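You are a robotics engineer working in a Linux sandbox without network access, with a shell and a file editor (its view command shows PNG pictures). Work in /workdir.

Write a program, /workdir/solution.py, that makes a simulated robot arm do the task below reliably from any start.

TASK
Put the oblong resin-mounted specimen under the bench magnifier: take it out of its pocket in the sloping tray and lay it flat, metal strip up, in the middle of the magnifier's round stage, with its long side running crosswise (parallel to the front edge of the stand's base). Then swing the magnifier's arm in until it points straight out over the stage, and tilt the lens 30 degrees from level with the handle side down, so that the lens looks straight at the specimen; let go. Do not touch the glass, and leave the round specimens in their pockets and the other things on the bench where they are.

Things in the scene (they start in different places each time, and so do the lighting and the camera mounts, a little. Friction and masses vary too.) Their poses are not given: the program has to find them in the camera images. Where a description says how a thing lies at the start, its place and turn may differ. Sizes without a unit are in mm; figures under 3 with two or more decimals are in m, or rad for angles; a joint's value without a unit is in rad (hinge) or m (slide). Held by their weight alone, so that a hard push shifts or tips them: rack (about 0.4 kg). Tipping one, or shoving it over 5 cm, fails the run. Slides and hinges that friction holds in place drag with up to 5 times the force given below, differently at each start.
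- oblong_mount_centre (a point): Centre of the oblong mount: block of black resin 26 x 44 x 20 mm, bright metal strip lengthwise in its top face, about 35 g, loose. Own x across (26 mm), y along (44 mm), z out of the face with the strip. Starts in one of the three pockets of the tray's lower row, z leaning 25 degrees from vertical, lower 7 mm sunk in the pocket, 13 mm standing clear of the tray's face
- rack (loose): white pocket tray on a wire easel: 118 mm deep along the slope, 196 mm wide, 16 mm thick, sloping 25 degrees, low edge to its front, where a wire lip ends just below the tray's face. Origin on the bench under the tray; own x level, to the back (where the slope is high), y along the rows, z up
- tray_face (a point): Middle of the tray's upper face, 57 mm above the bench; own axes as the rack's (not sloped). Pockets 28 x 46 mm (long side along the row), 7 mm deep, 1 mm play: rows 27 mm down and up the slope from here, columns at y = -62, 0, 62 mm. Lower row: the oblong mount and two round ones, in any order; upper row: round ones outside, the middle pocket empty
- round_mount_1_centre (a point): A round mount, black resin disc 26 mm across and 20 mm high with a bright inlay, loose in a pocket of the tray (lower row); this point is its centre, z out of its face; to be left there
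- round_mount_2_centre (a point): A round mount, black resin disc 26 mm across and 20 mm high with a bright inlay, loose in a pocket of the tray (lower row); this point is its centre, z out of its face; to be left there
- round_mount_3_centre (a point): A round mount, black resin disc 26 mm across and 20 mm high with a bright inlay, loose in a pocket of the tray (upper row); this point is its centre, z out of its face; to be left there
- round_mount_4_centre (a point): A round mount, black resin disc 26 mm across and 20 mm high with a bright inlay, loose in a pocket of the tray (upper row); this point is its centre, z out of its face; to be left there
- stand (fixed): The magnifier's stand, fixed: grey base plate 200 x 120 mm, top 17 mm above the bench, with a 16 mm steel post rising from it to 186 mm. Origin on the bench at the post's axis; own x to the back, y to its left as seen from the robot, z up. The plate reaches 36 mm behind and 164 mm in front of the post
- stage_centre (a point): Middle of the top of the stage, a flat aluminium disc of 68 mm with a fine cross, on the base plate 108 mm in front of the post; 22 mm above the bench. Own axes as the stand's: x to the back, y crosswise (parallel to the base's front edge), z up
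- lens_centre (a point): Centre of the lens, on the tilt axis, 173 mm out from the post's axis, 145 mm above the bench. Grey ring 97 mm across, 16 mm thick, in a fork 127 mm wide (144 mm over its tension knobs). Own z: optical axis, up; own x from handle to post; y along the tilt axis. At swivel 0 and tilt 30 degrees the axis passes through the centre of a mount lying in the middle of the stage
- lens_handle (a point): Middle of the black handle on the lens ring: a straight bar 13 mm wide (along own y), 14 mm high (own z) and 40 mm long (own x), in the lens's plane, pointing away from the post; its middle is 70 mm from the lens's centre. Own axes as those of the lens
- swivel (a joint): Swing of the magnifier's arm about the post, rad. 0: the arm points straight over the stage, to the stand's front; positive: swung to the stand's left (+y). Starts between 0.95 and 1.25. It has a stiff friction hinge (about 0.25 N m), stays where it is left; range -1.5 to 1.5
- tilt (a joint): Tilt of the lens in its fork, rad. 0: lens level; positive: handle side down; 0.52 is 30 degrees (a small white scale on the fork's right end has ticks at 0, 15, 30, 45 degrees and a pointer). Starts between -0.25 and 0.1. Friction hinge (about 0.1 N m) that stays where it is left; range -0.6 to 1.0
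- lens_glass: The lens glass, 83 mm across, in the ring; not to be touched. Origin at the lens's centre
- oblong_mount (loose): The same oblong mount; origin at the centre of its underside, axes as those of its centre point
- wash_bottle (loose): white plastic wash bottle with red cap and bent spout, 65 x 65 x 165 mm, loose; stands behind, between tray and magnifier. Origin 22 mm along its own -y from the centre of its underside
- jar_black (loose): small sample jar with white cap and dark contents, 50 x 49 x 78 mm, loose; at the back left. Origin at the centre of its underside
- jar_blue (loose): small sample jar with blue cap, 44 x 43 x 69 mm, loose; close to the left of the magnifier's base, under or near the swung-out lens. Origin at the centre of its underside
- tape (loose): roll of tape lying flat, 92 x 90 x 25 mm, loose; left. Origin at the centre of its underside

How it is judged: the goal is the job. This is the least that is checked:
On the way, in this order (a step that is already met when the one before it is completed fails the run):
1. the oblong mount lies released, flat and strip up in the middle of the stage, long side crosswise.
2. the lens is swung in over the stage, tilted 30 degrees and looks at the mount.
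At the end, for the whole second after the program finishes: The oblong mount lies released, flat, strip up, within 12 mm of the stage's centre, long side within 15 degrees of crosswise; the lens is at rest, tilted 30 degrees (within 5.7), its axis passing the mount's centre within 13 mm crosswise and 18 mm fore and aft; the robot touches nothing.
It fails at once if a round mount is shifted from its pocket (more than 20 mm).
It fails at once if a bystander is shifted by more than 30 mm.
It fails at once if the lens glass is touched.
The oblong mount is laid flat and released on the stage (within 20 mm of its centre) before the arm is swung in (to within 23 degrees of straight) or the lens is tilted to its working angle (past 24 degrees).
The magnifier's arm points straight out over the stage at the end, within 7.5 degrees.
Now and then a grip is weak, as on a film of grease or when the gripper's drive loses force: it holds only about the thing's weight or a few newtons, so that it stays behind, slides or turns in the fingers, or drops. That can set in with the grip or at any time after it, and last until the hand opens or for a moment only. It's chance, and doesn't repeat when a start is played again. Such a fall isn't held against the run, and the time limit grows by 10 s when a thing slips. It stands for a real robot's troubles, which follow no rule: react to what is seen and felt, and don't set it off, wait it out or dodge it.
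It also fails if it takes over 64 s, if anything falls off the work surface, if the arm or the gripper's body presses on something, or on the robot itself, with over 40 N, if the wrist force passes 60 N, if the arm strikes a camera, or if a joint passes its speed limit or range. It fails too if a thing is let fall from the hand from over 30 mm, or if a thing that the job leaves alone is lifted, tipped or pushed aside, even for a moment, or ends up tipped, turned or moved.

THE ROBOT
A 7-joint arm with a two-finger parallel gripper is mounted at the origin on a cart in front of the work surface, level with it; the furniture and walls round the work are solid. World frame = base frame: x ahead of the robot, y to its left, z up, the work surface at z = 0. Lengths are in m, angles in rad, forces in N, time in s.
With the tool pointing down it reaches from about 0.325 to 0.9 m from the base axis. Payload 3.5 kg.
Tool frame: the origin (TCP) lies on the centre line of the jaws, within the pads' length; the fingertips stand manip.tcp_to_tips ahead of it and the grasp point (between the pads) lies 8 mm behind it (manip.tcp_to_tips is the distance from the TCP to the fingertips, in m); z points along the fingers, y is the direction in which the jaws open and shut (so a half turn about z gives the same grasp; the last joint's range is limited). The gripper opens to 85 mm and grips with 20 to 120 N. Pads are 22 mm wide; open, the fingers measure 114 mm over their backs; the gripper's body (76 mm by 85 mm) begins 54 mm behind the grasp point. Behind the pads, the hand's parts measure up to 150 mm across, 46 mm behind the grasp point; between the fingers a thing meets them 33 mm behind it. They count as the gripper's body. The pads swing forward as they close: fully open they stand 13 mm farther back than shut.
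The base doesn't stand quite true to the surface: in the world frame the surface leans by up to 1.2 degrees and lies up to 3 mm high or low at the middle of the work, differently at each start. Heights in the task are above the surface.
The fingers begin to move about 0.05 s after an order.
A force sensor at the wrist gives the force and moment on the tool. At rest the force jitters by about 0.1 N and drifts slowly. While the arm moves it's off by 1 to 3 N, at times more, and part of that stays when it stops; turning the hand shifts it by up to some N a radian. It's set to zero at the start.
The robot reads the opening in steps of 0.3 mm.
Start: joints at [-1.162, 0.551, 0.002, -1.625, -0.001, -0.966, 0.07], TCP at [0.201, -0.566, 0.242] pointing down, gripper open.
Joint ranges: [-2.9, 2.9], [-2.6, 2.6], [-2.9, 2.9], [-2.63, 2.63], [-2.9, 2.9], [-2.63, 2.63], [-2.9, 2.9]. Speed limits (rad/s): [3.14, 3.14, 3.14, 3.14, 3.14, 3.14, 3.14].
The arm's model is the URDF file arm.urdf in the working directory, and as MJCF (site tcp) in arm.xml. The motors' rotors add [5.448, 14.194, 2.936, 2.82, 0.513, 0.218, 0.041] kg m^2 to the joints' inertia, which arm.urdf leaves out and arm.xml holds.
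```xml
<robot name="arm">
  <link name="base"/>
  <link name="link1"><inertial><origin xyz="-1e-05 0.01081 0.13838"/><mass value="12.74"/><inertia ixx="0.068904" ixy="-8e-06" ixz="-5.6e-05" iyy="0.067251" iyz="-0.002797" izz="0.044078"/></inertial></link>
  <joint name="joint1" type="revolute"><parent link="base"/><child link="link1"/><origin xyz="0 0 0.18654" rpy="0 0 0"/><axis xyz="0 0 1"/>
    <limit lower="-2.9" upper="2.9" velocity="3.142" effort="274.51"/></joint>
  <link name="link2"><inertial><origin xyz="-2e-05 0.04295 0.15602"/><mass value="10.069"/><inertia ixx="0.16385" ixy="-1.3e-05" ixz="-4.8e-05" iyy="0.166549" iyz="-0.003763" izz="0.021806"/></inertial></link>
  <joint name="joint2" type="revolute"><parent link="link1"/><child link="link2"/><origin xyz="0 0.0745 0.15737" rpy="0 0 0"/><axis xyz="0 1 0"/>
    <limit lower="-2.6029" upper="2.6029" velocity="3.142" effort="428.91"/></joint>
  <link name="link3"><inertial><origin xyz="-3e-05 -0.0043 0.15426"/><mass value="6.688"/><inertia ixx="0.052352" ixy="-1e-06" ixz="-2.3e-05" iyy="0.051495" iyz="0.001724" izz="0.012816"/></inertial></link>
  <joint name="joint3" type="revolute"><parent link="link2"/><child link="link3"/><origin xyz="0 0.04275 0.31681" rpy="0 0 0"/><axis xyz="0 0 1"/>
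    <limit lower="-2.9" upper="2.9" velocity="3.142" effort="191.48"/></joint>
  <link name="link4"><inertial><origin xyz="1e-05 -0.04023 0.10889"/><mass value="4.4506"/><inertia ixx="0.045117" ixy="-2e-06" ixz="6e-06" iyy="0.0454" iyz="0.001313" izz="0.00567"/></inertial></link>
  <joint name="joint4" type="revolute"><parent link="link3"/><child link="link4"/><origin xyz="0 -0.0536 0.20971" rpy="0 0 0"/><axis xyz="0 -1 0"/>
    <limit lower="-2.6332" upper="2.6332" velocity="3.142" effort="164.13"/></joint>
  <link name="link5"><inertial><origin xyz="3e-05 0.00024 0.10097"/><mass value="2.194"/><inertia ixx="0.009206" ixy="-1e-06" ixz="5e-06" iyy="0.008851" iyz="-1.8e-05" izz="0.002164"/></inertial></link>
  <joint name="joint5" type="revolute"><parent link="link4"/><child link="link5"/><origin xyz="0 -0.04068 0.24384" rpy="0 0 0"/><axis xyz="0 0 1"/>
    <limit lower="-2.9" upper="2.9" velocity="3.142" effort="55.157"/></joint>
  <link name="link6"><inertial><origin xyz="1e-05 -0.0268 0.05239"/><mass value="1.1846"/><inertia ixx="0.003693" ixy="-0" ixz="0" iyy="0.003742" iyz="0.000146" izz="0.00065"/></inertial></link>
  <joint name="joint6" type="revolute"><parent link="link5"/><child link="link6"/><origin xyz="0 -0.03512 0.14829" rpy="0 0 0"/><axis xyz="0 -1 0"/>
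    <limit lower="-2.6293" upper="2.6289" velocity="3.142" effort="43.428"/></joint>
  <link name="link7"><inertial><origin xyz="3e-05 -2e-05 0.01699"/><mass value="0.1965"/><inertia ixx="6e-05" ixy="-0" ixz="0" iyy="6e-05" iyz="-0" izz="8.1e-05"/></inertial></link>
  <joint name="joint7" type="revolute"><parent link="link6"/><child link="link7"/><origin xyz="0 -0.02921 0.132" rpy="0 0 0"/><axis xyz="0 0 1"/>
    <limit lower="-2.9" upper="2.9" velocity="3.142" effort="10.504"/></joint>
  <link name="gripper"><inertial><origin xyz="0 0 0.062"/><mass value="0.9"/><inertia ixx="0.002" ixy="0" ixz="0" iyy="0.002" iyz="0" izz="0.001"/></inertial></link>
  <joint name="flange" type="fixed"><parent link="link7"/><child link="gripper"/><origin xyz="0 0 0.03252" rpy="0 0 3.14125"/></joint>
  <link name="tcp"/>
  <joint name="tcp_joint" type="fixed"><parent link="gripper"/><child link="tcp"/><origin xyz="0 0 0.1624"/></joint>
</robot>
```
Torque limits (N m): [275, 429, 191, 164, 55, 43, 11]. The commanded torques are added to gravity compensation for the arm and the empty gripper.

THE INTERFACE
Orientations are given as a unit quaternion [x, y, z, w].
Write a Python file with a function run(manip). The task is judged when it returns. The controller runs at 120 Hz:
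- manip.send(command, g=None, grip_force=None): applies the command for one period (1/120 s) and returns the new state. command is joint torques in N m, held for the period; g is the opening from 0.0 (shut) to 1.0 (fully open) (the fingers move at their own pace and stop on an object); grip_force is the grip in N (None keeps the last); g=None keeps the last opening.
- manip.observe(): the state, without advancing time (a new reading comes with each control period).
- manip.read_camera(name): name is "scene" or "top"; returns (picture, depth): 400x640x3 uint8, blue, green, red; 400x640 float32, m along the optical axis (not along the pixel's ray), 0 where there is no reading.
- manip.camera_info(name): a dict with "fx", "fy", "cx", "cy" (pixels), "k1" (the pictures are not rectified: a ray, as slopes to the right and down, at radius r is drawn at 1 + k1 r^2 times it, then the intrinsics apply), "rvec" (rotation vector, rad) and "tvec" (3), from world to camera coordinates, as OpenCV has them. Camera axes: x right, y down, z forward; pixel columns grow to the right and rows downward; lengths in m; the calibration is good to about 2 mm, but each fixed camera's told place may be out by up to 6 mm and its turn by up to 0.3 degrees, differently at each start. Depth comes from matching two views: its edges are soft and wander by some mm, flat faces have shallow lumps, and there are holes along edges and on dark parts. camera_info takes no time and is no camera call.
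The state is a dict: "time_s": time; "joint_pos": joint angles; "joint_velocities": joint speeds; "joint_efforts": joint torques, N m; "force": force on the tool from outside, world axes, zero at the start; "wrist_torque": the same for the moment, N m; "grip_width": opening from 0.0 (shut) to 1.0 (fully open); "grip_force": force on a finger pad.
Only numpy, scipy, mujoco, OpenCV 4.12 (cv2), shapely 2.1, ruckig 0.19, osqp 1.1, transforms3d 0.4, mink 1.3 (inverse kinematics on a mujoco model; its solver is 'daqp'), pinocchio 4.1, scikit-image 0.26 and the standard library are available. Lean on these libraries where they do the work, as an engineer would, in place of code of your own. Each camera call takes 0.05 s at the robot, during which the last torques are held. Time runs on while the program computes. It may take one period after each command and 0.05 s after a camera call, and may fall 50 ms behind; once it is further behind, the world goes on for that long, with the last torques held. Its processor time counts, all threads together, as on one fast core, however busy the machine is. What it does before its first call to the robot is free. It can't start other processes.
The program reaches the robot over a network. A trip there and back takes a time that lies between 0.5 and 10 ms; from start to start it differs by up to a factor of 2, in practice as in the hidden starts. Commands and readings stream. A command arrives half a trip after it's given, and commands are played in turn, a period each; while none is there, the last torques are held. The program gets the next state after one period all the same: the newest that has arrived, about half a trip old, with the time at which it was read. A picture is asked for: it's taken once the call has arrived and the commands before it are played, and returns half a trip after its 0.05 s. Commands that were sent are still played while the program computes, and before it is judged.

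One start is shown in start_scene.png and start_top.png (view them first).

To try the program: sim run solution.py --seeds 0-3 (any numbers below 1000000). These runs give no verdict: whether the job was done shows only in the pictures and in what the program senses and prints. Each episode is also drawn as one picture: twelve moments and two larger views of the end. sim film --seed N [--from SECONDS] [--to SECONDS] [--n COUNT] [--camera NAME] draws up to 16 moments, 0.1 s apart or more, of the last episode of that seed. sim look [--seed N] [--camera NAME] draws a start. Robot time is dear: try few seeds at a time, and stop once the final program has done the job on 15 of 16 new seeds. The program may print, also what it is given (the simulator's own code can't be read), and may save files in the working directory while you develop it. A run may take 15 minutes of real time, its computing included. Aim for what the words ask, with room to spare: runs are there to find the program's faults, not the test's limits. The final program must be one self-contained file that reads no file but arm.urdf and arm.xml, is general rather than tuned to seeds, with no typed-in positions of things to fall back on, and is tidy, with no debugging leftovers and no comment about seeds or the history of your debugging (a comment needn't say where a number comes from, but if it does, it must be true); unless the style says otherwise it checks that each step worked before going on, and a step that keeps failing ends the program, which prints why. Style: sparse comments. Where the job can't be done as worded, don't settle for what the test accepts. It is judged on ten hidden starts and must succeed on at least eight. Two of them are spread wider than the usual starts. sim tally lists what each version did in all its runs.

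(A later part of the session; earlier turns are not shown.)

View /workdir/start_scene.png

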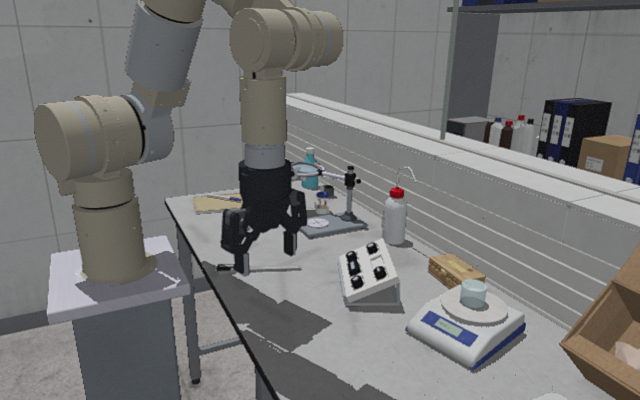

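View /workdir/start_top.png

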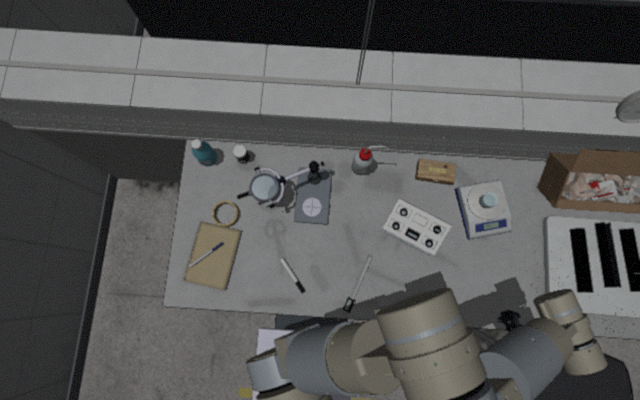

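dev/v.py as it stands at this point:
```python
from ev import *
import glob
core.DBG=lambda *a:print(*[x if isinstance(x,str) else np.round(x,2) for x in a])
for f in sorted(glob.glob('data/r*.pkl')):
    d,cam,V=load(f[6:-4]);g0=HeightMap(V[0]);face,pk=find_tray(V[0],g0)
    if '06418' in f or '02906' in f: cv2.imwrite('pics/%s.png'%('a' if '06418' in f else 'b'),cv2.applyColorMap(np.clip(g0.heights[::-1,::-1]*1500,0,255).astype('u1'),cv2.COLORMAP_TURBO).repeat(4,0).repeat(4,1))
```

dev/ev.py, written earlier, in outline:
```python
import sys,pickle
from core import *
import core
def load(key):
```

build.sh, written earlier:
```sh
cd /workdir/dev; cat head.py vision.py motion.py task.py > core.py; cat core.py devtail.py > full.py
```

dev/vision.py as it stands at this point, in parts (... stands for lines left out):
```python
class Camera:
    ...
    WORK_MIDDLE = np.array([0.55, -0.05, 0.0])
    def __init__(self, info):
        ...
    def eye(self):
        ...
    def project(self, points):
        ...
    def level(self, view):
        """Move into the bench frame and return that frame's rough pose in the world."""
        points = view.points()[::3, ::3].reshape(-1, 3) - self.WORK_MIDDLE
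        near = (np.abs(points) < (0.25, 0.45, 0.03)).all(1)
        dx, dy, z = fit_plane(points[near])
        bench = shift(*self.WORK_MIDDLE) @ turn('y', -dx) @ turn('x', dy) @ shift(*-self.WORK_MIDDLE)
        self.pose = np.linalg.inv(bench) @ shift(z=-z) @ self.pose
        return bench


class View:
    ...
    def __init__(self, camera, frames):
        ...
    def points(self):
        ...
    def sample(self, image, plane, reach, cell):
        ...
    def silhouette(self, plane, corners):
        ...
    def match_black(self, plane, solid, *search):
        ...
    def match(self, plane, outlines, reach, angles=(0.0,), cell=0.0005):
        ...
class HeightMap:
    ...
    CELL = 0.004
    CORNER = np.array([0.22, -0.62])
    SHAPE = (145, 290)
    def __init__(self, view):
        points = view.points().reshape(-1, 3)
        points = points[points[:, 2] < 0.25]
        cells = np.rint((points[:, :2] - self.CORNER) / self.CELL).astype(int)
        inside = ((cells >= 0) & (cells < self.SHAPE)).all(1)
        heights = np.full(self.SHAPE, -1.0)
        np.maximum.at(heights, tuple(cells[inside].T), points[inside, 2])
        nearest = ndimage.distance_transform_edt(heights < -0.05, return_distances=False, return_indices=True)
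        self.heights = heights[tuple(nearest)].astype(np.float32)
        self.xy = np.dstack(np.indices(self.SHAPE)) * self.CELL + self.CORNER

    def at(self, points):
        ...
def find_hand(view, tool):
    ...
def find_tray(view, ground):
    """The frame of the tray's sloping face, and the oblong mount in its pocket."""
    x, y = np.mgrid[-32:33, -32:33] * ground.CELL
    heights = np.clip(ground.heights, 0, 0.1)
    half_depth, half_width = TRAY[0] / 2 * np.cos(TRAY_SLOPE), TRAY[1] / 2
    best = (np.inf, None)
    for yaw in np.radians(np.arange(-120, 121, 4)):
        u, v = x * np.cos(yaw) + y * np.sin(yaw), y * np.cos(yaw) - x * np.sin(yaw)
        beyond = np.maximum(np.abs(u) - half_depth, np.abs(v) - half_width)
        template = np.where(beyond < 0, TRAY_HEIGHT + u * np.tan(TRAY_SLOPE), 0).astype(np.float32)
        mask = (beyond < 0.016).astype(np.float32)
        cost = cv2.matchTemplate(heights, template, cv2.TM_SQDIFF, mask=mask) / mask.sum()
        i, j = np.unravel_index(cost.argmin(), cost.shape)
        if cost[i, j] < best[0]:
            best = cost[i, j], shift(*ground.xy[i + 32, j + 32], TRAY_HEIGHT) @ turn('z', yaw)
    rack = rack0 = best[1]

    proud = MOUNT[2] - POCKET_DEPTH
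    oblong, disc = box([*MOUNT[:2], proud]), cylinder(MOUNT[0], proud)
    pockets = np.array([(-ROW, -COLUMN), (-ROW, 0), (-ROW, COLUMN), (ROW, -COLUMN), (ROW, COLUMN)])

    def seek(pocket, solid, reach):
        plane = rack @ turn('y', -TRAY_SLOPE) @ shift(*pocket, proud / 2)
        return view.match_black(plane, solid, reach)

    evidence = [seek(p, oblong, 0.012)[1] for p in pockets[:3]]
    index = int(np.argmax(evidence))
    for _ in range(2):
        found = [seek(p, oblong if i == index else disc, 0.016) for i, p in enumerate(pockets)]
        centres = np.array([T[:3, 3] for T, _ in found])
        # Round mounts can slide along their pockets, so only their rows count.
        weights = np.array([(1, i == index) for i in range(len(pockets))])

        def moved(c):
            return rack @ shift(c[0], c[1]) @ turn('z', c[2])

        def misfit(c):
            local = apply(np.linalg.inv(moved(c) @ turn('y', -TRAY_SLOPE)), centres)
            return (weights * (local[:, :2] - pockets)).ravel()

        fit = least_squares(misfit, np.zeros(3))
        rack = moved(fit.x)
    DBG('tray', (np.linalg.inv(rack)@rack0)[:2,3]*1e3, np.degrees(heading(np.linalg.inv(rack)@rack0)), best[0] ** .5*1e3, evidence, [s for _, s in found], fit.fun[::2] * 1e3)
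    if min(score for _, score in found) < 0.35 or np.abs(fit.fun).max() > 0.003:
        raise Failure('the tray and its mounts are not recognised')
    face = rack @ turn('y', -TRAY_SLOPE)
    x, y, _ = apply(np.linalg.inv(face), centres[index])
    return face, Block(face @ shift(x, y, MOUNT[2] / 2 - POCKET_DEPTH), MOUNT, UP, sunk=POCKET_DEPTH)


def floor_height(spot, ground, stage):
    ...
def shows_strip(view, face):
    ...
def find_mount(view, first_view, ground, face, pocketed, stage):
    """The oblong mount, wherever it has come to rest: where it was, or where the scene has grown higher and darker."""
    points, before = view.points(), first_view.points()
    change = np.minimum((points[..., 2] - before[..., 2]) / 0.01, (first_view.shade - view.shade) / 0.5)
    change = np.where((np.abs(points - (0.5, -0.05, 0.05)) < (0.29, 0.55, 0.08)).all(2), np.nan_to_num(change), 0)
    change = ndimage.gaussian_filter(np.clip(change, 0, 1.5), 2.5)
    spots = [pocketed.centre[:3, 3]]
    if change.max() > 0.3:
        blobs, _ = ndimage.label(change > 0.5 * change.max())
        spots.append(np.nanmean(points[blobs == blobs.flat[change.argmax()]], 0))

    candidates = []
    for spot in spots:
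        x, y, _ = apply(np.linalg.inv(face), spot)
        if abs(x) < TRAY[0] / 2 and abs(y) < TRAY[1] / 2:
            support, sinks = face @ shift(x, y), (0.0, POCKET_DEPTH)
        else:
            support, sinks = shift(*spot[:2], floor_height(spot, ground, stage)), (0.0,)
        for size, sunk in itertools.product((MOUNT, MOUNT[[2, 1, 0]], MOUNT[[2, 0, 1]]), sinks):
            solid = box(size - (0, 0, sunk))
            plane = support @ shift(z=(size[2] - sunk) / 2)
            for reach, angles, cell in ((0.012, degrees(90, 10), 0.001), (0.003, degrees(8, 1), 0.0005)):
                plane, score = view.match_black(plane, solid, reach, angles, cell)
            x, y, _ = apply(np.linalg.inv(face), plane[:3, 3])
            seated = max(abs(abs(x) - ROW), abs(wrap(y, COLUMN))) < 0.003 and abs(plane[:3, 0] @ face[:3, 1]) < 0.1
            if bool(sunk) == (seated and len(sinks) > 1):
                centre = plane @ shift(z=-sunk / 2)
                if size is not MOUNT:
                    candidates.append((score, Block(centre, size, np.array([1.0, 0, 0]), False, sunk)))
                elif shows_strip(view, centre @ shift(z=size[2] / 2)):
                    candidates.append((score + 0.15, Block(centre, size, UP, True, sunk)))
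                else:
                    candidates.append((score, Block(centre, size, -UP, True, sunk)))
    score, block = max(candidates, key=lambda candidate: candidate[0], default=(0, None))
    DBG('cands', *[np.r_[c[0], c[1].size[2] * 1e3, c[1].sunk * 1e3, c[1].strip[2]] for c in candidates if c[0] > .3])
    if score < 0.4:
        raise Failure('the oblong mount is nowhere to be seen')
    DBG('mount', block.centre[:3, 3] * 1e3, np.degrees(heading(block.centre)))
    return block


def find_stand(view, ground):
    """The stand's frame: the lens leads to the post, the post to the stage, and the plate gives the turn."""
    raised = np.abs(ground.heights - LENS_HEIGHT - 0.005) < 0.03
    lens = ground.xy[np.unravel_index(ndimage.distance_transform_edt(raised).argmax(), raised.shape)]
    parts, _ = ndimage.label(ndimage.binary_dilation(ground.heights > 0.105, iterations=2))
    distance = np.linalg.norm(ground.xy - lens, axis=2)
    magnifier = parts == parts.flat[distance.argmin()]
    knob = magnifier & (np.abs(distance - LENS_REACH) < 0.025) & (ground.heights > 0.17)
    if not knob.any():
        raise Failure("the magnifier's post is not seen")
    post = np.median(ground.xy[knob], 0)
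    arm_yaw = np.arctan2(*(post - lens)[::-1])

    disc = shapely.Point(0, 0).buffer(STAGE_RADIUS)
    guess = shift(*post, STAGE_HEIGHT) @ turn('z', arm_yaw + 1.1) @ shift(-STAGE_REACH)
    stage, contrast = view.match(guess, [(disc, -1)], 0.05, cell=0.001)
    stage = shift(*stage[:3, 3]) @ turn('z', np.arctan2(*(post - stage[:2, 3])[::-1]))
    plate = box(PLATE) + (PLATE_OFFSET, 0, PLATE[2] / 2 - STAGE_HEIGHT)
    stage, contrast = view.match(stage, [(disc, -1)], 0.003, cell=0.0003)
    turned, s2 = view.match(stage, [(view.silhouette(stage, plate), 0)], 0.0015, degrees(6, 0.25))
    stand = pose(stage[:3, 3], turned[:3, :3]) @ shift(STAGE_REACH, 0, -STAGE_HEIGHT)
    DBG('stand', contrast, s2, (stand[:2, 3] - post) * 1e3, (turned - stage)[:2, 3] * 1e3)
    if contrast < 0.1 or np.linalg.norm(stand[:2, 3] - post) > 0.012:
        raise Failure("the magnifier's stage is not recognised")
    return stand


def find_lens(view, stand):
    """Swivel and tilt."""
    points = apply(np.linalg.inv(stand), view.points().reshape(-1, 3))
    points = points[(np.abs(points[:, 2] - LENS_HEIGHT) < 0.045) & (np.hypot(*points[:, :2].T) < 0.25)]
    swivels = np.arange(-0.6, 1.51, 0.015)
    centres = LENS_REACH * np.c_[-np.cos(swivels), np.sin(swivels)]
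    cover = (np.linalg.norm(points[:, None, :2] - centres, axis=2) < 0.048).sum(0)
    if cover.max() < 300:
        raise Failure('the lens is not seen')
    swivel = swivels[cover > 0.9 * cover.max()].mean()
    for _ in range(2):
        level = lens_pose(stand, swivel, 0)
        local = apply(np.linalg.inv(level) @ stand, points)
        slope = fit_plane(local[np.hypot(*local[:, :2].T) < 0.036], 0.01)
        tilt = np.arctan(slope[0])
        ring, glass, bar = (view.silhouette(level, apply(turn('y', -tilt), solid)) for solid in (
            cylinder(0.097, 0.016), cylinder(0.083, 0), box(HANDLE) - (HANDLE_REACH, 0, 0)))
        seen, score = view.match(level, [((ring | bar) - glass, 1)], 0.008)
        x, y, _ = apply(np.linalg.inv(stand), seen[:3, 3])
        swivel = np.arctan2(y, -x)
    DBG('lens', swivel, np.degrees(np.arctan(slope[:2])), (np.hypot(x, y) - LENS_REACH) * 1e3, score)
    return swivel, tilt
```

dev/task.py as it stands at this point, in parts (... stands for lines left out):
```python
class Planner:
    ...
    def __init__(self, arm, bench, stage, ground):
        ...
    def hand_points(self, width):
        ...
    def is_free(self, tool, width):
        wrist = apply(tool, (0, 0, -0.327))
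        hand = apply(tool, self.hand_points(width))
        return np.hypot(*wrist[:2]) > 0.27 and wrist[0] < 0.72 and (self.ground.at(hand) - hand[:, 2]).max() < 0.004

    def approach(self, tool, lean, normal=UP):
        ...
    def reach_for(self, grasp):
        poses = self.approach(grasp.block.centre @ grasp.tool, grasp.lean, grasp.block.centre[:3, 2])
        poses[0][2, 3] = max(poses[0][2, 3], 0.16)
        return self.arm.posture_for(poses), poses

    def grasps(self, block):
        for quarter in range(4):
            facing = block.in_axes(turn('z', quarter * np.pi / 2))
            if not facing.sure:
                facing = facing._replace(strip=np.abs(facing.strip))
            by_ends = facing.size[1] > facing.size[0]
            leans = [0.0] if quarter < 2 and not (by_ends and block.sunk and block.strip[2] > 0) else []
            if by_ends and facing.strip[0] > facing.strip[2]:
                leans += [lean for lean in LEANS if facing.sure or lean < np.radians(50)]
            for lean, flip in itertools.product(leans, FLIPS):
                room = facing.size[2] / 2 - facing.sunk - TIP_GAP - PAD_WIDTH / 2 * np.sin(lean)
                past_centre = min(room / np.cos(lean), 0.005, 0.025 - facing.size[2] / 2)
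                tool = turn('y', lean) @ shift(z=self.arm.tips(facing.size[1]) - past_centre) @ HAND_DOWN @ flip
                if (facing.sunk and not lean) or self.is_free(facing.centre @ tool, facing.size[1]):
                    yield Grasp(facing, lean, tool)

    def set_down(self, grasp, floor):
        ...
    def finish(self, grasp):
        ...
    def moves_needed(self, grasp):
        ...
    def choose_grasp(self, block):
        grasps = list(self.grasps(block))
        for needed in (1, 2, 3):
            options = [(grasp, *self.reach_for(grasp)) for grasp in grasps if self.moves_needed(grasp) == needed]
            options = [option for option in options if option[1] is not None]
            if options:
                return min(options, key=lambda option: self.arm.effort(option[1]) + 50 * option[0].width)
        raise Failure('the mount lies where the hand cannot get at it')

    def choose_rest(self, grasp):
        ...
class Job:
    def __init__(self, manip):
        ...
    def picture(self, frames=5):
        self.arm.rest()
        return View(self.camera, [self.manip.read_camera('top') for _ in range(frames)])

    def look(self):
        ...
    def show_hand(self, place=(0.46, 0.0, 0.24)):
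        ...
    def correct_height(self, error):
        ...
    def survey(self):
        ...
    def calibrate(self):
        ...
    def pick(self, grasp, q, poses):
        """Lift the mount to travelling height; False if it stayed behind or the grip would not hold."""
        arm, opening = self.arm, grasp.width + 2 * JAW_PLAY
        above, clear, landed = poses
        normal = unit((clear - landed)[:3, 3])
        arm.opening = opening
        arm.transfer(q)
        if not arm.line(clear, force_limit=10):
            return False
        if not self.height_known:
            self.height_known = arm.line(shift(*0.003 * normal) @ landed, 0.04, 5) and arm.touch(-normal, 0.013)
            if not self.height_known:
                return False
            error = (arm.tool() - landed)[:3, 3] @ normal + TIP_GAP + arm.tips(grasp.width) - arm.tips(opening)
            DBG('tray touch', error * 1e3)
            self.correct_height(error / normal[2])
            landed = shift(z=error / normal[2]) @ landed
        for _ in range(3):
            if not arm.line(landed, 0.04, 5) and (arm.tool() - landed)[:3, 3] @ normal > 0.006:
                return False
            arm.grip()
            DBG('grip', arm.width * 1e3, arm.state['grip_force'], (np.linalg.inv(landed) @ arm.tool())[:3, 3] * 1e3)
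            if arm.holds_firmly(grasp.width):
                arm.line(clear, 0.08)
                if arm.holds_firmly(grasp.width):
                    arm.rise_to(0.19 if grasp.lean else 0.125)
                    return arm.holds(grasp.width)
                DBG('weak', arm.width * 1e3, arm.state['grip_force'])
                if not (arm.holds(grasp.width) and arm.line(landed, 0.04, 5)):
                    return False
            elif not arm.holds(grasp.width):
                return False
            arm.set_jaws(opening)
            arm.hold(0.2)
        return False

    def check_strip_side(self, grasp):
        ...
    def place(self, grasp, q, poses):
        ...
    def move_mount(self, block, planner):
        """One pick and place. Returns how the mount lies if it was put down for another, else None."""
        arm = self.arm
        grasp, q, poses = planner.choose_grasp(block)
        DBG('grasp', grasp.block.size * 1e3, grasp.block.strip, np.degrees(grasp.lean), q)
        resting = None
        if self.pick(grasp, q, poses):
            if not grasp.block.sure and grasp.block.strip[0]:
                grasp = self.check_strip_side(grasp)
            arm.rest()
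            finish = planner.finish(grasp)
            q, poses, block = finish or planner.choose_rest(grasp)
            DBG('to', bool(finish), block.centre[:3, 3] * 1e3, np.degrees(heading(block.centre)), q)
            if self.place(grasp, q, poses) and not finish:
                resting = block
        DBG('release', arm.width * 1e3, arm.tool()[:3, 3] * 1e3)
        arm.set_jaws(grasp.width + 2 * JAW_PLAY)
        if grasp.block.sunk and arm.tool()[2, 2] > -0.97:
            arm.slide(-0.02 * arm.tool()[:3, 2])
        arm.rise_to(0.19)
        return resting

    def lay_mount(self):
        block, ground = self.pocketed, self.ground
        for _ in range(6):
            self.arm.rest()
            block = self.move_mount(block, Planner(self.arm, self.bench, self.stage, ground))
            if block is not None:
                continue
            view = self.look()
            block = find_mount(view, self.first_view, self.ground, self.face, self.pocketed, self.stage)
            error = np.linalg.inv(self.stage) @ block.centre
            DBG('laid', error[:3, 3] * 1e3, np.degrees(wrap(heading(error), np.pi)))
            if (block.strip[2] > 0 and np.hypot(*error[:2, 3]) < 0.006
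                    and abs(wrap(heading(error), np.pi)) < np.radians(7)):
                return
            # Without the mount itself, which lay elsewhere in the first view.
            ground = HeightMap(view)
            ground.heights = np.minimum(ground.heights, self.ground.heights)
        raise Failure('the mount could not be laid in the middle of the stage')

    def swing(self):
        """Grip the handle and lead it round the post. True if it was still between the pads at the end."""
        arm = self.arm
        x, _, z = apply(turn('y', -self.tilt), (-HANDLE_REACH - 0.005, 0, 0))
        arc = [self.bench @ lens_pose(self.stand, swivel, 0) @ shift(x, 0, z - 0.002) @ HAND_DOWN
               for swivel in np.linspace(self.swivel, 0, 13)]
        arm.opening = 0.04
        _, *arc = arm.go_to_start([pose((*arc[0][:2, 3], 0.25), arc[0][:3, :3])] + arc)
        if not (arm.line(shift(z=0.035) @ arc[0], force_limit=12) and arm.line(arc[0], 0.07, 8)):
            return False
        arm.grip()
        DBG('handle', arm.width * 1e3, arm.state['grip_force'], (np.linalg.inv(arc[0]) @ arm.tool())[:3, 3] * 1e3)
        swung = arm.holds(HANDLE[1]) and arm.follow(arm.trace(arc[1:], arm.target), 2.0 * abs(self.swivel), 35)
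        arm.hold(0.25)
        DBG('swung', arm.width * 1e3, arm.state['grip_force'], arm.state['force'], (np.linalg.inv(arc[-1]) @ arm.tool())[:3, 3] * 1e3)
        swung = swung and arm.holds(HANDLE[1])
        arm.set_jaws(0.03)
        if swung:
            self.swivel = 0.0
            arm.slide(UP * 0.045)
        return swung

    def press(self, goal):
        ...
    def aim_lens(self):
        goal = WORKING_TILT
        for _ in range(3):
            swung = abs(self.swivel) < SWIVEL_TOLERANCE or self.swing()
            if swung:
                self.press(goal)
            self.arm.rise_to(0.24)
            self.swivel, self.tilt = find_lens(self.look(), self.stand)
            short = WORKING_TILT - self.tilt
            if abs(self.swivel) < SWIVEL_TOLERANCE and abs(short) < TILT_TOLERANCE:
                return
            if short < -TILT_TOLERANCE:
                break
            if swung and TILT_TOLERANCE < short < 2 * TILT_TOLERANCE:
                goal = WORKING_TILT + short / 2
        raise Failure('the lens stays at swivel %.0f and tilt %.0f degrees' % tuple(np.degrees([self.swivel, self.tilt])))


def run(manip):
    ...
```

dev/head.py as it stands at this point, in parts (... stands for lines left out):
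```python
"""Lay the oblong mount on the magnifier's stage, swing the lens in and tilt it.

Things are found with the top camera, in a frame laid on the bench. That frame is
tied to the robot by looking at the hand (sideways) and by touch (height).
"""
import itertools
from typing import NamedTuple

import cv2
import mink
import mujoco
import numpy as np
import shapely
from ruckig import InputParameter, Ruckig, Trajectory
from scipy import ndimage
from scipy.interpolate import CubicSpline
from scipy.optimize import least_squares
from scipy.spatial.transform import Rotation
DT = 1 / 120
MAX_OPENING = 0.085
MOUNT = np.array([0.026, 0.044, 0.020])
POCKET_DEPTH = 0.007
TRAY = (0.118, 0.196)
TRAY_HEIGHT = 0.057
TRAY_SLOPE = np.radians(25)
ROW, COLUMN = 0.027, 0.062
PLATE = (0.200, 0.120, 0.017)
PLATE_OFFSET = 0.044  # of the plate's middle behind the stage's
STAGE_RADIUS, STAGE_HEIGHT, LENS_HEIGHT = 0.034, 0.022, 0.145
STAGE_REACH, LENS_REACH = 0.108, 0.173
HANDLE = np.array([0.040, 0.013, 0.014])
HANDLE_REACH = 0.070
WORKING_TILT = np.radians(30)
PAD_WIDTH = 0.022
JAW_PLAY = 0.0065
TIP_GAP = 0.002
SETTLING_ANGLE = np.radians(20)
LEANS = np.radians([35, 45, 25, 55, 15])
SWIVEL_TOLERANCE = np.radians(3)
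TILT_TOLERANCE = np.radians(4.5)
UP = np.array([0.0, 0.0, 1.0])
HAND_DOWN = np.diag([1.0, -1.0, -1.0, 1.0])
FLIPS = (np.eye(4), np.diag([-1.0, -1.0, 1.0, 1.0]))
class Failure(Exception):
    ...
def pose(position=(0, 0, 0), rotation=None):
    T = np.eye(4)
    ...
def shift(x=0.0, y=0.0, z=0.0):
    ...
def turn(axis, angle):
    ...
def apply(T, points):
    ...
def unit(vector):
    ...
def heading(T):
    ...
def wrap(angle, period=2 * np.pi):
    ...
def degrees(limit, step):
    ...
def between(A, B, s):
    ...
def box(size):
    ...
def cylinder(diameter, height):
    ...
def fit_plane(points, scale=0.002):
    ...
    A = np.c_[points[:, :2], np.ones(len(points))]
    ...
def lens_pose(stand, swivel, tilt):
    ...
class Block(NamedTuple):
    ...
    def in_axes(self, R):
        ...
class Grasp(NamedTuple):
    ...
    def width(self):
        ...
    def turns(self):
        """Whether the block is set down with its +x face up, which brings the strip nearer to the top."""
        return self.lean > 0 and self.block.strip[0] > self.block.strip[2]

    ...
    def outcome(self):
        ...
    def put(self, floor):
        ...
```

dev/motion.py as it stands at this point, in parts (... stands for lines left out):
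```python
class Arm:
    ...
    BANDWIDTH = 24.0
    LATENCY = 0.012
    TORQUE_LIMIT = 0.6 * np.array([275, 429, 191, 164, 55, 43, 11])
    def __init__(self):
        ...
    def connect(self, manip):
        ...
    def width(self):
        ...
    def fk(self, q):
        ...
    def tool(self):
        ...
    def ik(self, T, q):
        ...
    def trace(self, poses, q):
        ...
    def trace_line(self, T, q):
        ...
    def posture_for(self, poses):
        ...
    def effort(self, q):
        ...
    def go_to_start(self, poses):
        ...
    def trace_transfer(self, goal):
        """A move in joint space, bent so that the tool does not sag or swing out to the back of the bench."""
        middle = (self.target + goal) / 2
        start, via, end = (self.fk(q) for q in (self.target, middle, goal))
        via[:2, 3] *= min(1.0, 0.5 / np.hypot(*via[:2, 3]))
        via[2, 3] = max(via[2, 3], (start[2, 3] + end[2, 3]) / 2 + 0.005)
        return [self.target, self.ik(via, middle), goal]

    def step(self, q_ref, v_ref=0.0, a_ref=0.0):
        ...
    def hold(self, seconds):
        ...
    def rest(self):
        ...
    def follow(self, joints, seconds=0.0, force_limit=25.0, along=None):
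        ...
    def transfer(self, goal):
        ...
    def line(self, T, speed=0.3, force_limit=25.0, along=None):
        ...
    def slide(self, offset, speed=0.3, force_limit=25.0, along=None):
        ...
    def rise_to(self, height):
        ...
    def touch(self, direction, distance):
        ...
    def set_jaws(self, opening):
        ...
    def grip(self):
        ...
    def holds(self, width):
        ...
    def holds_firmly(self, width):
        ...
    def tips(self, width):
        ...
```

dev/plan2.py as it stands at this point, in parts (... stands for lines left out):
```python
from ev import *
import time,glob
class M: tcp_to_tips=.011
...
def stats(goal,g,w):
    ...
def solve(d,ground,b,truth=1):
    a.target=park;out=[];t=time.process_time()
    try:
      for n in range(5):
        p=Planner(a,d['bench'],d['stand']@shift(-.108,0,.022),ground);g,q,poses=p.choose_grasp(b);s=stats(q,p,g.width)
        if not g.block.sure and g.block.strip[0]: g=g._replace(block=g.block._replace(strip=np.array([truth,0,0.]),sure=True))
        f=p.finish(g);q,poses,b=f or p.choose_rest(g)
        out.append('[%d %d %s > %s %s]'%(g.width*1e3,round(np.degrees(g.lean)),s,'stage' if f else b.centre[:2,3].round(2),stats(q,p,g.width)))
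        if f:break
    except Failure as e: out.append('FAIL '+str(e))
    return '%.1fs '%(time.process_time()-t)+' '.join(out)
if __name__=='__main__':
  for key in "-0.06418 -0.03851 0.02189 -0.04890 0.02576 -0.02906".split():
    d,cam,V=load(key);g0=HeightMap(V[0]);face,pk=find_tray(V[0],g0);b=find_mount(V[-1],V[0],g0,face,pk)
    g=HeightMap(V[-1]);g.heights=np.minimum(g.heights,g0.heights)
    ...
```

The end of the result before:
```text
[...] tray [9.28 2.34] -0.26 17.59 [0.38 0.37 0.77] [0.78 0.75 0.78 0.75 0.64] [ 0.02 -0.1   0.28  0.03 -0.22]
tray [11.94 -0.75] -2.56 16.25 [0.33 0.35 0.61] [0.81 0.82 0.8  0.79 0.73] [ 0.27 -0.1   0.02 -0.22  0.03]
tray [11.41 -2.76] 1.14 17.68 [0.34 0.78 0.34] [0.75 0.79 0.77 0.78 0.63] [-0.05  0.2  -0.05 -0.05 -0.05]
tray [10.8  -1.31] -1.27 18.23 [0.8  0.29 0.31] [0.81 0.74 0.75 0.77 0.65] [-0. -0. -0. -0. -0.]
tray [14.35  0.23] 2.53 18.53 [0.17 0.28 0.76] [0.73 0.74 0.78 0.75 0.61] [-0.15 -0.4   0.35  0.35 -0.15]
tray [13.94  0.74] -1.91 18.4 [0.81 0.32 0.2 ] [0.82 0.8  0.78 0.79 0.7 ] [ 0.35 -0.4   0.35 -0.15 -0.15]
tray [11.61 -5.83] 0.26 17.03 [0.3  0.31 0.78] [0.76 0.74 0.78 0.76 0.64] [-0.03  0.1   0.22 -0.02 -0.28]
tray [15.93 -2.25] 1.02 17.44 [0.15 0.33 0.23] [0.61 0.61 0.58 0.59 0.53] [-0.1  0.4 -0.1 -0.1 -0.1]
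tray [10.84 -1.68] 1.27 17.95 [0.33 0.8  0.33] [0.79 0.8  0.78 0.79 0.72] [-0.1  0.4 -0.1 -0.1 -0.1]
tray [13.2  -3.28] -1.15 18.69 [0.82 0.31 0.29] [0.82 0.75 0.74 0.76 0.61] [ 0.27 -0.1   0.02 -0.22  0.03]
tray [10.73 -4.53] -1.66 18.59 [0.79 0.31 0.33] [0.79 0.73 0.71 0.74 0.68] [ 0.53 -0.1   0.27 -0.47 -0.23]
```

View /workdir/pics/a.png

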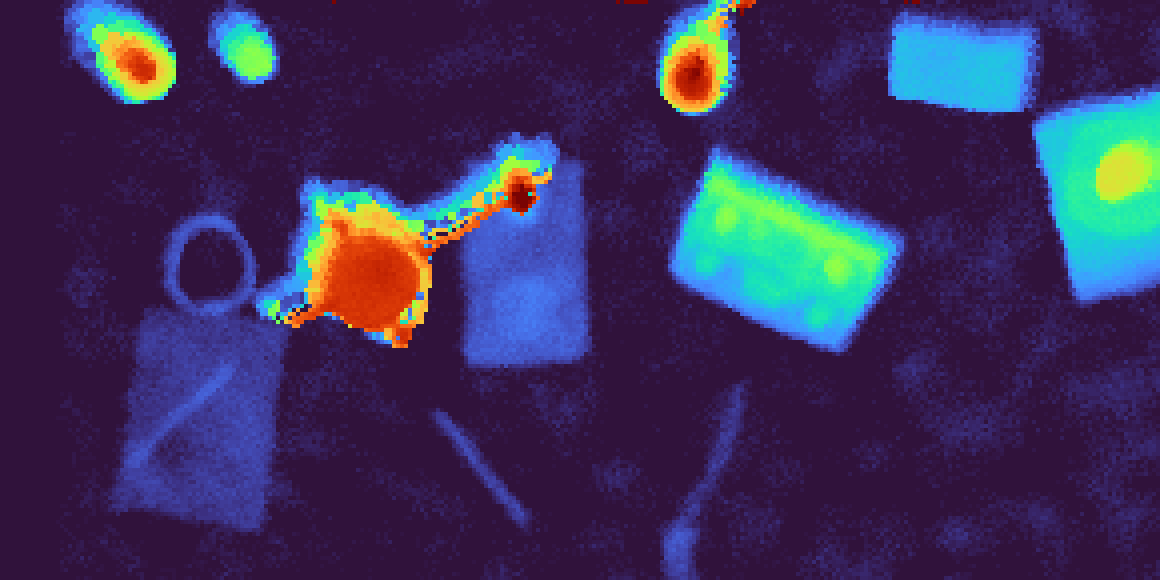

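```bash
cd /workdir; python - <<'E'
s=open('dev/vision.py').read()
s=s.replace("heights = np.clip(ground.heights, 0, 0.1)","heights = np.pad(np.clip(ground.heights, 0, 0.1), 32)")
s=s.replace("ground.xy[i + 32, j + 32]","ground.xy[i, j]")
s=s.replace("        mask = (beyond < 0.016).astype(np.float32)\n","        # The bench just behind the high edge is hidden from the camera.\n        mask = ((beyond < 0.016) & (u < half_depth)).astype(np.float32)\n")
s=s.replace("seek(p, oblong, 0.012)[1] for","seek(p, oblong, 0.018)[1] for").replace("""    for _ in range(2):
        found = [seek(p, oblong if i == index else disc, 0.016)""","""    for reach in (0.02, 0.012):
        found = [seek(p, oblong if i == index else disc, reach)""")
s=s.replace("""    spots = [pocketed.centre[:3, 3]]
""","""    spots = [pocketed.centre[:3, 3]]
""").replace("""    change = np.minimum((points[..., 2] - before[..., 2]) / 0.01,""","""    rise = np.nan_to_num(points[..., 2] - first_view.points()[..., 2])
    change = np.minimum(rise / 0.01,""").replace("points, before = view.points(), first_view.points()","points = view.points()").replace("np.nan_to_num(change), 0)","change, 0)")
s=s.replace("""                if size is not MOUNT:
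""","""                top = centre @ shift(z=size[2] / 2)
                score -= min(15 * abs(view.sample(rise, top, 0.005, 0.001).mean() - size[2]), 0.1)
                if size is not MOUNT:
""").replace("shows_strip(view, centre @ shift(z=size[2] / 2))","shows_strip(view, top)").replace("if score < 0.4:","if score < 0.3:")
open('dev/vision.py','w').write(s)
s=open('dev/task.py').read()
s=s.replace("""        arm.grip()
        DBG('handle',""","""        for _ in range(3):
            arm.grip()
            if arm.holds_firmly(HANDLE[1]):
                break
            DBG('weak handle', arm.width * 1e3, arm.state['grip_force'])
            arm.set_jaws(0.03)
            arm.hold(0.2)
        DBG('handle',""")
s=s.replace("max(poses[0][2, 3], 0.16)","max(poses[0][2, 3], 0.17)")
open('dev/task.py','w').write(s)
E
sh dev/build.sh; OMP_NUM_THREADS=1 python dev/v.py
cat > dev/clear.py <<'E'
from ev import *
class M: tcp_to_tips=.011
a=Arm();a.manip=M()
def clearance(key):
    d,cam,V=load(key);P=V[0].points().reshape(-1,3);P=P[(P[:,2]>.035)&(P[:,2]<.3)&(P[:,0]>.25)&(P[:,0]<.9)&(abs(P[:,1])<1)]
    inv=np.linalg.inv;f=apply(inv(d['face']),P);s=apply(inv(d['stand']),P)
    other=P[~((abs(f[:,0])<.09)&(abs(f[:,1])<.12))&~((np.hypot(s[:,0],s[:,1])<.29)&(s[:,0]<.06)&(s[:,1]>-.04)&(s[:,2]>.03)&((np.hypot(s[:,0],s[:,1])<.06)|(s[:,1]>0)))]
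    from scipy.spatial import cKDTree
    T=cKDTree(other);p=Planner(a,None,None,None);best=(1,0,0)
    for r in d['log'][::10]:
        h=apply(inv(d['bench'])@a.fk(r[1:8]),p.hand_points(.026)[::3]);x,i=T.query(h,distance_upper_bound=.15)
        if x.min()<best[0]:best=(x.min(),r[0],other[i[x.argmin()]].round(2))
    return best
if __name__=='__main__':
  for k in sys.argv[1:]: print(k,clearance(k))
E
python dev/clear.py $(ls data/r*.pkl | sed 's/data.r//;s/.pkl//')
```

```text
tray [-2.71  2.73] -3.2 9.79 [0.81 0.34 0.34] [0.82 0.77 0.78 0.78 0.71] [ 0.28 -0.1   0.03 -0.23  0.02]
tray [0.45 0.88] -0.25 9.33 [0.38 0.37 0.78] [0.78 0.74 0.78 0.75 0.64] [ 0.12 -0.5   0.37  0.13 -0.12]
tray [ 0.3 -2.3] 1.53 9.31 [0.33 0.34 0.8 ] [0.8  0.83 0.8  0.79 0.72] [-0.03  0.1   0.22 -0.02 -0.28]
tray [-0.91 -0.74] -2.69 8.99 [0.34 0.78 0.34] [0.75 0.79 0.77 0.78 0.63] [-0.13  0.5   0.13 -0.12 -0.38]
tray [-0.34 -1.03] -1.15 9.22 [0.8  0.29 0.3 ] [0.81 0.74 0.75 0.77 0.65] [-0.  0.  0.  0.  0.]
tray [0.04 1.88] -1.27 9.81 [0.36 0.4  0.78] [0.73 0.74 0.78 0.74 0.61] [-0.13 -0.5   0.13  0.38  0.12]
tray [-0.41 -0.52] 2.04 9.33 [0.81 0.37 0.36] [0.82 0.8  0.78 0.79 0.7 ] [ 0.27 -0.1   0.03 -0.23  0.03]
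tray [-0.75 -4.38] 0.26 8.48 [0.31 0.32 0.78] [0.75 0.74 0.77 0.75 0.64] [ 0.08 -0.3   0.33  0.07 -0.18]
tray [-1.74 -1.55] 1.02 9.15 [0.27 0.61 0.28] [0.61 0.61 0.58 0.59 0.53] [-0.08  0.3   0.18 -0.08 -0.32]
tray [-0.93 -2.98] 1.15 10.18 [0.32 0.8  0.32] [0.79 0.81 0.78 0.79 0.72] [-0.12  0.5  -0.37 -0.13  0.12]
tray [-0.9  -1.41] -0.9 8.91 [0.83 0.33 0.34] [0.82 0.75 0.74 0.76 0.61] [ 0.32 -0.3   0.08 -0.18  0.07]
tray [-0.98 -5.37] 2.41 10.32 [0.78 0.3  0.32] [0.79 0.72 0.72 0.74 0.69] [ 0.32 -0.3   0.08 -0.17  0.07]
-0.00448 (np.float64(0.12226983218674217), np.float64(16.9833), array([0.76, 0.11, 0.04]))
-0.00731 (np.float64(0.11297264905430948), np.float64(15.4667), array([ 0.67, -0.11,  0.09]))
-0.00744 (np.float64(0.13117654945728977), np.float64(21.55), array([0.72, 0.39, 0.15]))
-0.01486 (np.float64(0.10931172546059745), np.float64(15.8167), array([ 0.69, -0.01,  0.04]))
-0.01681 (1, 0, 0)
-0.02906 (np.float64(0.0056218533418197535), np.float64(33.1083), array([ 0.8 , -0.08,  0.26]))
-0.03851 (1, 0, 0)
-0.04890 (np.float64(0.09353022601035486), np.float64(20.8917), array([ 0.69, -0.15,  0.12]))
-0.06418 (1, 0, 0)
0.01029 (np.float64(0.10966230439175266), np.float64(14.35), array([0.73, 0.  , 0.04]))
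0.02189 (np.float64(0.09713865796871418), np.float64(22.3917), array([ 0.7 , -0.19,  0.06]))
0.02576 (np.float64(0.08289311710360675), np.float64(20.5083), array([ 0.65, -0.17,  0.04]))
```

```bash
cd /workdir; sed -i 's/wrist\[0\] < 0.72/wrist[0] < 0.67/' dev/task.py; sed -i '/laid ok/d' dev/drop.py; sh dev/build.sh; sim run dev/fulldrop.py --seeds 6,7,10,11 | grep -vE "^ +[0-9.]+ (tray \[|stand|hand) "
```

```text
seed 6: stopped at 64.00 s: out of time (64.0 s, 0.58 s of it while the program computed)
  peaks (forces smoothed over 0.04 s; joint_speed as a share of its limit): {'wrist_N': 9.88, 'joint_speed': 0.48}
  printed:
    1.5 tray [-1.74, -1.55] 1.02 9.149999618530273 [0.27, 0.61, 0.28] [0.61, 0.61, 0.58, 0.59, 0.53] [-0.08, 0.3, 0.18, -0.08, -0.32]
    1.5 lens 1.06 [2.01, 0.75] -0.5 0.23
    4.3 grasp [44.0, 26.0, 20.0] [0.0, 0.0, 1.0] 0.0 [-0.2, 0.48, -0.13, -2.2, 0.03, -0.04, -1.46]
    9.1 tray touch 2.43
    10.4 grip 24.52 45.94 [-0.07, -0.08, -0.68]
    11.8 to True [490.32, 13.5, 32.0] 90.55 [0.11, 0.56, 0.01, -2.01, -0.0, -0.59, -1.46]
    drop at 12.109152220088754
    13.0 release 0.0 [491.0, 15.39, 135.14]
    16.0 cands [0.5, 20.0, 0.0, -1.0] [0.31, 26.0, 0.0, 0.0]
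    16.0 mount [492.25, -76.05, 10.0] 23.0
    16.0 laid [1.06, -89.57, -12.0] 22.45
    16.5 grasp [44.0, 26.0, 20.0] [0.0, 0.0, -1.0] 0.0 [-0.08, 0.51, 0.01, -1.96, -0.01, -0.68, 1.11]
    20.8 grip 24.84 44.48 [0.19, -0.33, -0.84]
    22.3 to False [388.0, -88.0, 10.0] -165.0 [-0.09, 0.47, -0.03, -2.23, 0.03, -0.46, -0.41]
    26.2 place touch 0.23 24.84 46.58
    26.2 release 24.84 [388.48, -85.96, 20.39]
    27.7 grasp [26.0, 44.0, 20.0] [0.0, 0.0, -1.0] 45.0 [-0.83, 0.62, 0.41, -1.91, 0.37, -1.22, 0.67]
    31.9 grip 42.68 48.48 [0.61, -0.21, -0.88]
    33.5 to False [388.0, -88.0, 13.0] -135.0 [0.26, 0.58, -0.22, -1.99, -0.2, -0.93, 2.56]
    37.8 place touch 0.29 42.68 48.86
    37.8 release 42.68 [387.19, -87.17, 27.99]
    39.2 grasp [20.0, 44.0, 26.0] [1.0, 0.0, 0.0] 35.0 [-1.15, 0.3, 0.64, -2.41, 0.91, -0.52, 1.01]
    44.3 grip 42.68 45.88 [0.58, 0.07, -1.03]
    46.6 to True [490.32, 13.5, 32.0] 0.55 [0.29, 0.41, -0.14, -2.42, 0.12, 0.28, 0.04]
    50.8 place touch 2.22 42.68 46.11
    50.8 release 42.68 [493.27, 15.54, 44.43]
    54.3 ridge 0.6800000071525574
    54.3 cands [0.71, 20.0, 0.0, 1.0]
    54.3 mount [491.73, 13.42, 32.0] 0.0
    54.3 laid [1.4, -0.1, 10.0] -0.55
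    59.1 handle 12.1 52.19 [0.02, 1.65, -0.22]
    62.0 swung 12.1 52.33 [-2.58, 3.54, 0.38] [0.19, -0.02, 0.02]
seed 7: ran (18.11 s, 0.48 s of it while the program computed)
  peaks (forces smoothed over 0.04 s; joint_speed as a share of its limit): {'wrist_N': 3.31, 'joint_speed': 0.46}
  printed:
    1.5 tray [-0.41, -0.52] 2.04 9.329999923706055 [0.81, 0.37, 0.36] [0.82, 0.8, 0.78, 0.79, 0.7] [0.27, -0.1, 0.03, -0.23, 0.03]
    1.5 lens 1.19 [4.75, 2.74] -1.0 0.34
    4.3 grasp [44.0, 26.0, 20.0] [0.0, 0.0, 1.0] 0.0 [-0.22, 0.58, -0.38, -2.17, -0.08, -0.05, -0.91]
    9.2 tray touch 2.52
    10.5 grip 24.52 47.57 [-0.05, -0.1, -0.19]
    11.9 to True [527.32, 55.43, 32.0] 92.91 [0.15, 0.58, 0.03, -1.94, -0.0, -0.61, -1.44]
    drop at 12.586566598709478
    13.1 release 6.05 [525.47, 54.34, 135.13]
    16.2 ridge 0.9300000071525574
    16.2 cands [0.74, 20.0, 0.0, 1.0] [0.44, 44.0, 0.0, 0.0]
    16.2 mount [590.83, 81.27, 27.0] -63.0
    16.2 laid [64.74, 22.59, 5.0] -65.91
    Stopped: the mount lies where the hand cannot get at it
    key -0.03851
seed 10: ran (58.91 s, 0.53 s of it while the program computed)
  peaks (forces smoothed over 0.04 s; joint_speed as a share of its limit): {'wrist_N': 11.65, 'joint_speed': 0.48}
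  printed:
    1.5 tray [-0.98, -5.37] 2.41 10.319999694824219 [0.78, 0.3, 0.32] [0.79, 0.72, 0.72, 0.74, 0.69] [0.32, -0.3, 0.08, -0.17, 0.07]
    1.5 lens 1.15 [-13.49, 1.07] 1.5 0.24
    4.3 grasp [44.0, 26.0, 20.0] [0.0, 0.0, 1.0] 0.0 [-0.99, 0.55, 0.33, -1.9, 0.21, -0.39, 0.77]
    8.5 tray touch 2.28
    9.7 grip 24.52 46.31 [-0.28, -0.62, -0.67]
    11.0 to True [516.27, -115.33, 32.0] 86.74 [-0.17, 0.6, 0.03, -1.9, -0.02, -0.66, 1.49]
    drop at 12.059498947554676
    12.4 release 28.03 [517.2, -117.63, 135.23]
    15.2 cands [0.44, 20.0, 0.0, -1.0] [0.32, 26.0, 0.0, 0.0]
    15.2 mount [583.94, -121.48, 27.0] 3.0
    15.2 laid [67.9, -2.29, 5.0] 6.26
    15.7 grasp [26.0, 44.0, 20.0] [0.0, 0.0, -1.0] 15.0 [-0.24, 0.5, 0.09, -1.91, 0.05, -0.49, -0.26]
    20.0 grip 42.68 46.49 [0.23, -0.05, -0.99]
    21.6 to False [444.0, -228.0, 13.0] -75.0 [0.73, 1.3, -0.99, -2.18, 0.07, 0.07, -1.59]
    25.9 place touch -0.5 42.68 46.69
    25.9 release 42.68 [445.32, -231.8, 19.1]
    27.4 grasp [20.0, 44.0, 26.0] [1.0, 0.0, 0.0] 25.0 [-0.77, 0.61, 0.28, -1.71, 0.16, -1.17, 0.71]
    32.6 grip 42.68 46.63 [0.38, -0.26, -1.09]
    34.2 to True [516.27, -115.33, 32.0] -3.26 [-0.56, 0.39, 0.46, -2.58, 0.12, 0.56, -0.26]
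    38.8 place touch 0.15 42.68 46.75
    38.8 release 42.68 [519.55, -117.1, 40.61]
    42.2 ridge 0.699999988079071
    42.2 cands [0.82, 20.0, 0.0, 1.0] [0.5, 26.0, 0.0, 0.0] [0.42, 44.0, 0.0, 0.0]
    42.2 mount [518.1, -113.9, 32.0] -5.0
    42.2 laid [1.74, 1.53, 10.0] -1.74
    46.8 handle 11.78 51.35 [0.05, -0.4, -0.09]
    49.8 swung 11.78 52.44 [-5.95, 2.72, 9.26] [-0.46, 0.02, 0.06]
    54.6 pressed [-0.95, -1.32, 3.06] [-1.15, -0.43, 0.35]
    57.2 lens 0.01 [29.52, 1.46] -0.5 0.26
    key 0.02576
seed 11: ran (21.67 s, 0.42 s of it while the program computed)
  peaks (forces smoothed over 0.04 s; joint_speed as a share of its limit): {'wrist_N': 3.77, 'joint_speed': 0.47}
  printed:
    1.5 tray [0.04, 1.88] -1.27 9.8100004196167 [0.36, 0.4, 0.78] [0.73, 0.74, 0.78, 0.74, 0.61] [-0.13, -0.5, 0.13, 0.38, 0.12]
    1.5 lens 1.0 [-0.65, 0.47] 4.0 0.35
    4.3 grasp [44.0, 26.0, 20.0] [0.0, 0.0, 1.0] 0.0 [0.17, 0.68, -0.45, -2.05, -0.16, -0.14, -0.67]
    9.7 tray touch -2.34
    10.9 grip 24.52 47.11 [-0.04, 0.14, -0.52]
    12.3 to True [593.18, 43.5, 32.0] 84.49 [0.12, 0.67, 0.05, -1.73, -0.06, -0.73, -1.28]
    drop at 13.784996278277173
    16.4 release 0.0 [599.41, 45.8, 34.91]
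    19.8 ridge 0.8899999856948853
    19.8 cands [0.79, 20.0, 0.0, 1.0] [0.36, 26.0, 0.0, 0.0] [0.4, 44.0, 0.0, 0.0]
    19.8 mount [649.99, 51.51, 27.0] -34.0
    19.8 laid [55.78, 13.43, 5.0] -28.49
    Stopped: the mount lies where the hand cannot get at it
    key -0.02906
seed 6 drawn, picture: /workdir/pics/film_31_6.png
seed 7 drawn, picture: /workdir/pics/film_31_7.png
seed 10 drawn, picture: /workdir/pics/film_31_10.png
seed 11 drawn, picture: /workdir/pics/film_31_11.png
4 run
```

```bash
cd /workdir; python - <<'E'
s=open('dev/head.py').read()
s=s.replace("return self.lean > 0 and self.block.strip[0] > self.block.strip[2]","block = self.block\n        return self.lean > 0 and block.size[1] > block.size[0] and block.strip[0] > block.strip[2]")
open('dev/head.py','w').write(s)

s=open('dev/vision.py').read()
i=s.index("    parts, _ = ndimage.label(ndimage.binary_dil");j=s.index("    if not knob.any()")
s=s[:i]+'''    offset = ground.xy - lens
    knob = (np.abs(np.linalg.norm(offset, axis=2) - LENS_REACH) < 0.025) & (offset[..., 1] < -0.05) & (ground.heights > 0.17)
'''+s[j:]
s=s.replace("degrees(6, 0.25)","degrees(9, 0.25)").replace("post) > 0.012","post) > 0.018").replace("rack = rack0 = best[1]","rack = best[1]")
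s=s.replace("(np.linalg.inv(rack)@rack0)[:2,3]*1e3, np.degrees(heading(np.linalg.inv(rack)@rack0)), ","")
open('dev/vision.py','w').write(s)

s=open('dev/motion.py').read()
s=s.replace("""        return [self.target, self.ik(via, middle), goal]
""","""        with contextlib.suppress(Failure):
            middle = self.ik(via, middle)
        return [self.target, middle, goal]
""")
open('dev/motion.py','w').write(s)

s=open('dev/task.py').read()
i=s.index("            by_ends = facing");j=s.index("            for lean, flip in")
s=s[:i]+'''            if block.sunk and block.strip[2] > 0:
                leans = [0.0] if quarter == 1 else []
            else:
                leans = [0.0] * (quarter < 2) + [lean for lean in LEANS if facing.sure or lean < np.radians(50)]
'''+s[j:]
s=s.replace("""        grasps = list(self.grasps(block))
        for needed in (1, 2, 3):
            options = [(grasp, *self.reach_for(grasp)) for grasp in grasps if self.moves_needed(grasp) == needed]
            options = [option for option in options if option[1] is not None]
            if options:
                return min(options, key=lambda option: self.arm.effort(option[1]) + 50 * option[0].width)
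""","""        \"\"\"(grasp, joints, poses): fewest moves first, then a plain grasp before a needlessly leaning one.\"\"\"
        grasps = list(self.grasps(block))
        for needed, askew in itertools.product((1, 2, 3), (False, True)):
            options = [(grasp, *self.reach_for(grasp)) for grasp in grasps
                       if (grasp.lean > 0 and not grasp.turns) == askew and self.moves_needed(grasp) == needed]
            options = [option for option in options if option[1] is not None]
            if options:
                return min(options, key=lambda option: self.arm.effort(option[1]) + 50 * option[0].width)
""")
s=s.replace("""        if grasp.block.sunk and arm.tool()[2, 2] > -0.97:
            arm.slide(-0.02 * arm.tool()[:3, 2])
""","""        if not lifted and arm.tool()[2, 3] < poses[1][2, 3]:
            arm.line(poses[1], 0.1)
""").replace("        if self.pick(grasp, q, poses):\n","        lifted = self.pick(grasp, q, poses)\n        if lifted:\n")
s=s.replace("""            self.arm.rest()
            block = self.move_mount""","""            block = self.move_mount""").replace("""            if block is not None:
                continue
""","""            if block is not None:
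                self.arm.rest()
                continue
""")
s=s.replace("""            if (block.strip[2] > 0 and np.hypot(*error[:2, 3]) < 0.006
                    and abs(wrap(heading(error), np.pi)) < np.radians(7)):
                return
""","""            off, askew = 1000 * np.hypot(*error[:2, 3]), np.degrees(abs(wrap(heading(error), np.pi)))
            if block.strip[2] > 0 and off < 6 and askew < 7:
                print('Mount laid %.1f mm off centre and %.0f degrees off crosswise.' % (off, askew))
                return
            print('The mount is not in place; fetching it.')
""")
s=s.replace("""            short = WORKING_TILT - self.tilt
""","""            print('Lens at swivel %.1f and tilt %.1f degrees.' % tuple(np.degrees([self.swivel, self.tilt])))
            short = WORKING_TILT - self.tilt
""").replace("""Failure('the lens stays at swivel %.0f and tilt %.0f degrees' % tuple(np.degrees([self.swivel, self.tilt])))""","Failure('the lens could not be brought to its working position')")
open('dev/task.py','w').write(s)
E
sed -i 's/^import itertools/import contextlib\nimport itertools/' dev/head.py
sed -i "s/find_mount(V\[-1\],V\[0\],g0,face,pk)/find_mount(V[2],V[0],g0,face,pk,d['stand']@shift(-.108,0,.022))/; s/HeightMap(V\[-1\])/HeightMap(V[2])/" dev/plan2.py
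sh dev/build.sh; OMP_NUM_THREADS=1 OPENBLAS_NUM_THREADS=1 python dev/plan2.py
```

```text
-0.06418 [0.026 0.044 0.02 ] [-0. -0. -1.] True
  pocket 0.0s [26 0 r1.6/c110 > stage r0.6/c100]
   0.2s [44 15 r1.1/c176 > [ 0.39 -0.09] r2.3/c159] [44 35 r2.3/c153 > stage r2.1/c158]
-0.03851 [0.026 0.044 0.02 ] [0. 0. 1.] True
  pocket 0.0s [26 0 r1.5/c113 > stage r0.6/c102]
   0.1s [26 25 r1.4/c159 > stage r1.7/c155]
0.02189 [0.02  0.044 0.026] [1. 0. 0.] False
  pocket 0.0s [26 0 r1.4/c106 > stage r1.3/c105]
   0.1s [44 35 r1.1/c165 > stage r1.8/c158]
   0.1s [44 35 r1.1/c165 > [ 0.5  -0.17] r1.5/c174] [44 25 r2.3/c171 > stage r2.1/c157]
-0.04890 [0.02  0.044 0.026] [1. 0. 0.] False
  pocket 0.0s [26 0 r1.3/c27 > stage r1.3/c101]
   0.1s [44 15 r1.3/c42 > stage r2.2/c157]
   0.1s [44 15 r1.3/c42 > [ 0.53 -0.12] r2.5/c179] [44 15 r0.7/c179 > stage r2.2/c157]
0.02576 [0.026 0.044 0.02 ] [-0. -0. -1.] True
  pocket 0.0s [26 0 r1.5/c110 > stage r1.0/c100]
   0.2s [44 15 r1.3/c164 > [ 0.44 -0.23] r1.8/c156] [44 25 r2.7/c149 > stage r2.3/c152]
-0.02906 [0.026 0.044 0.02 ] [0. 0. 1.] True
  pocket 0.0s [26 0 r2.0/c19 > stage r1.1/c102]
   0.0s [26 55 r1.7/c111 > stage r1.6/c111]
```

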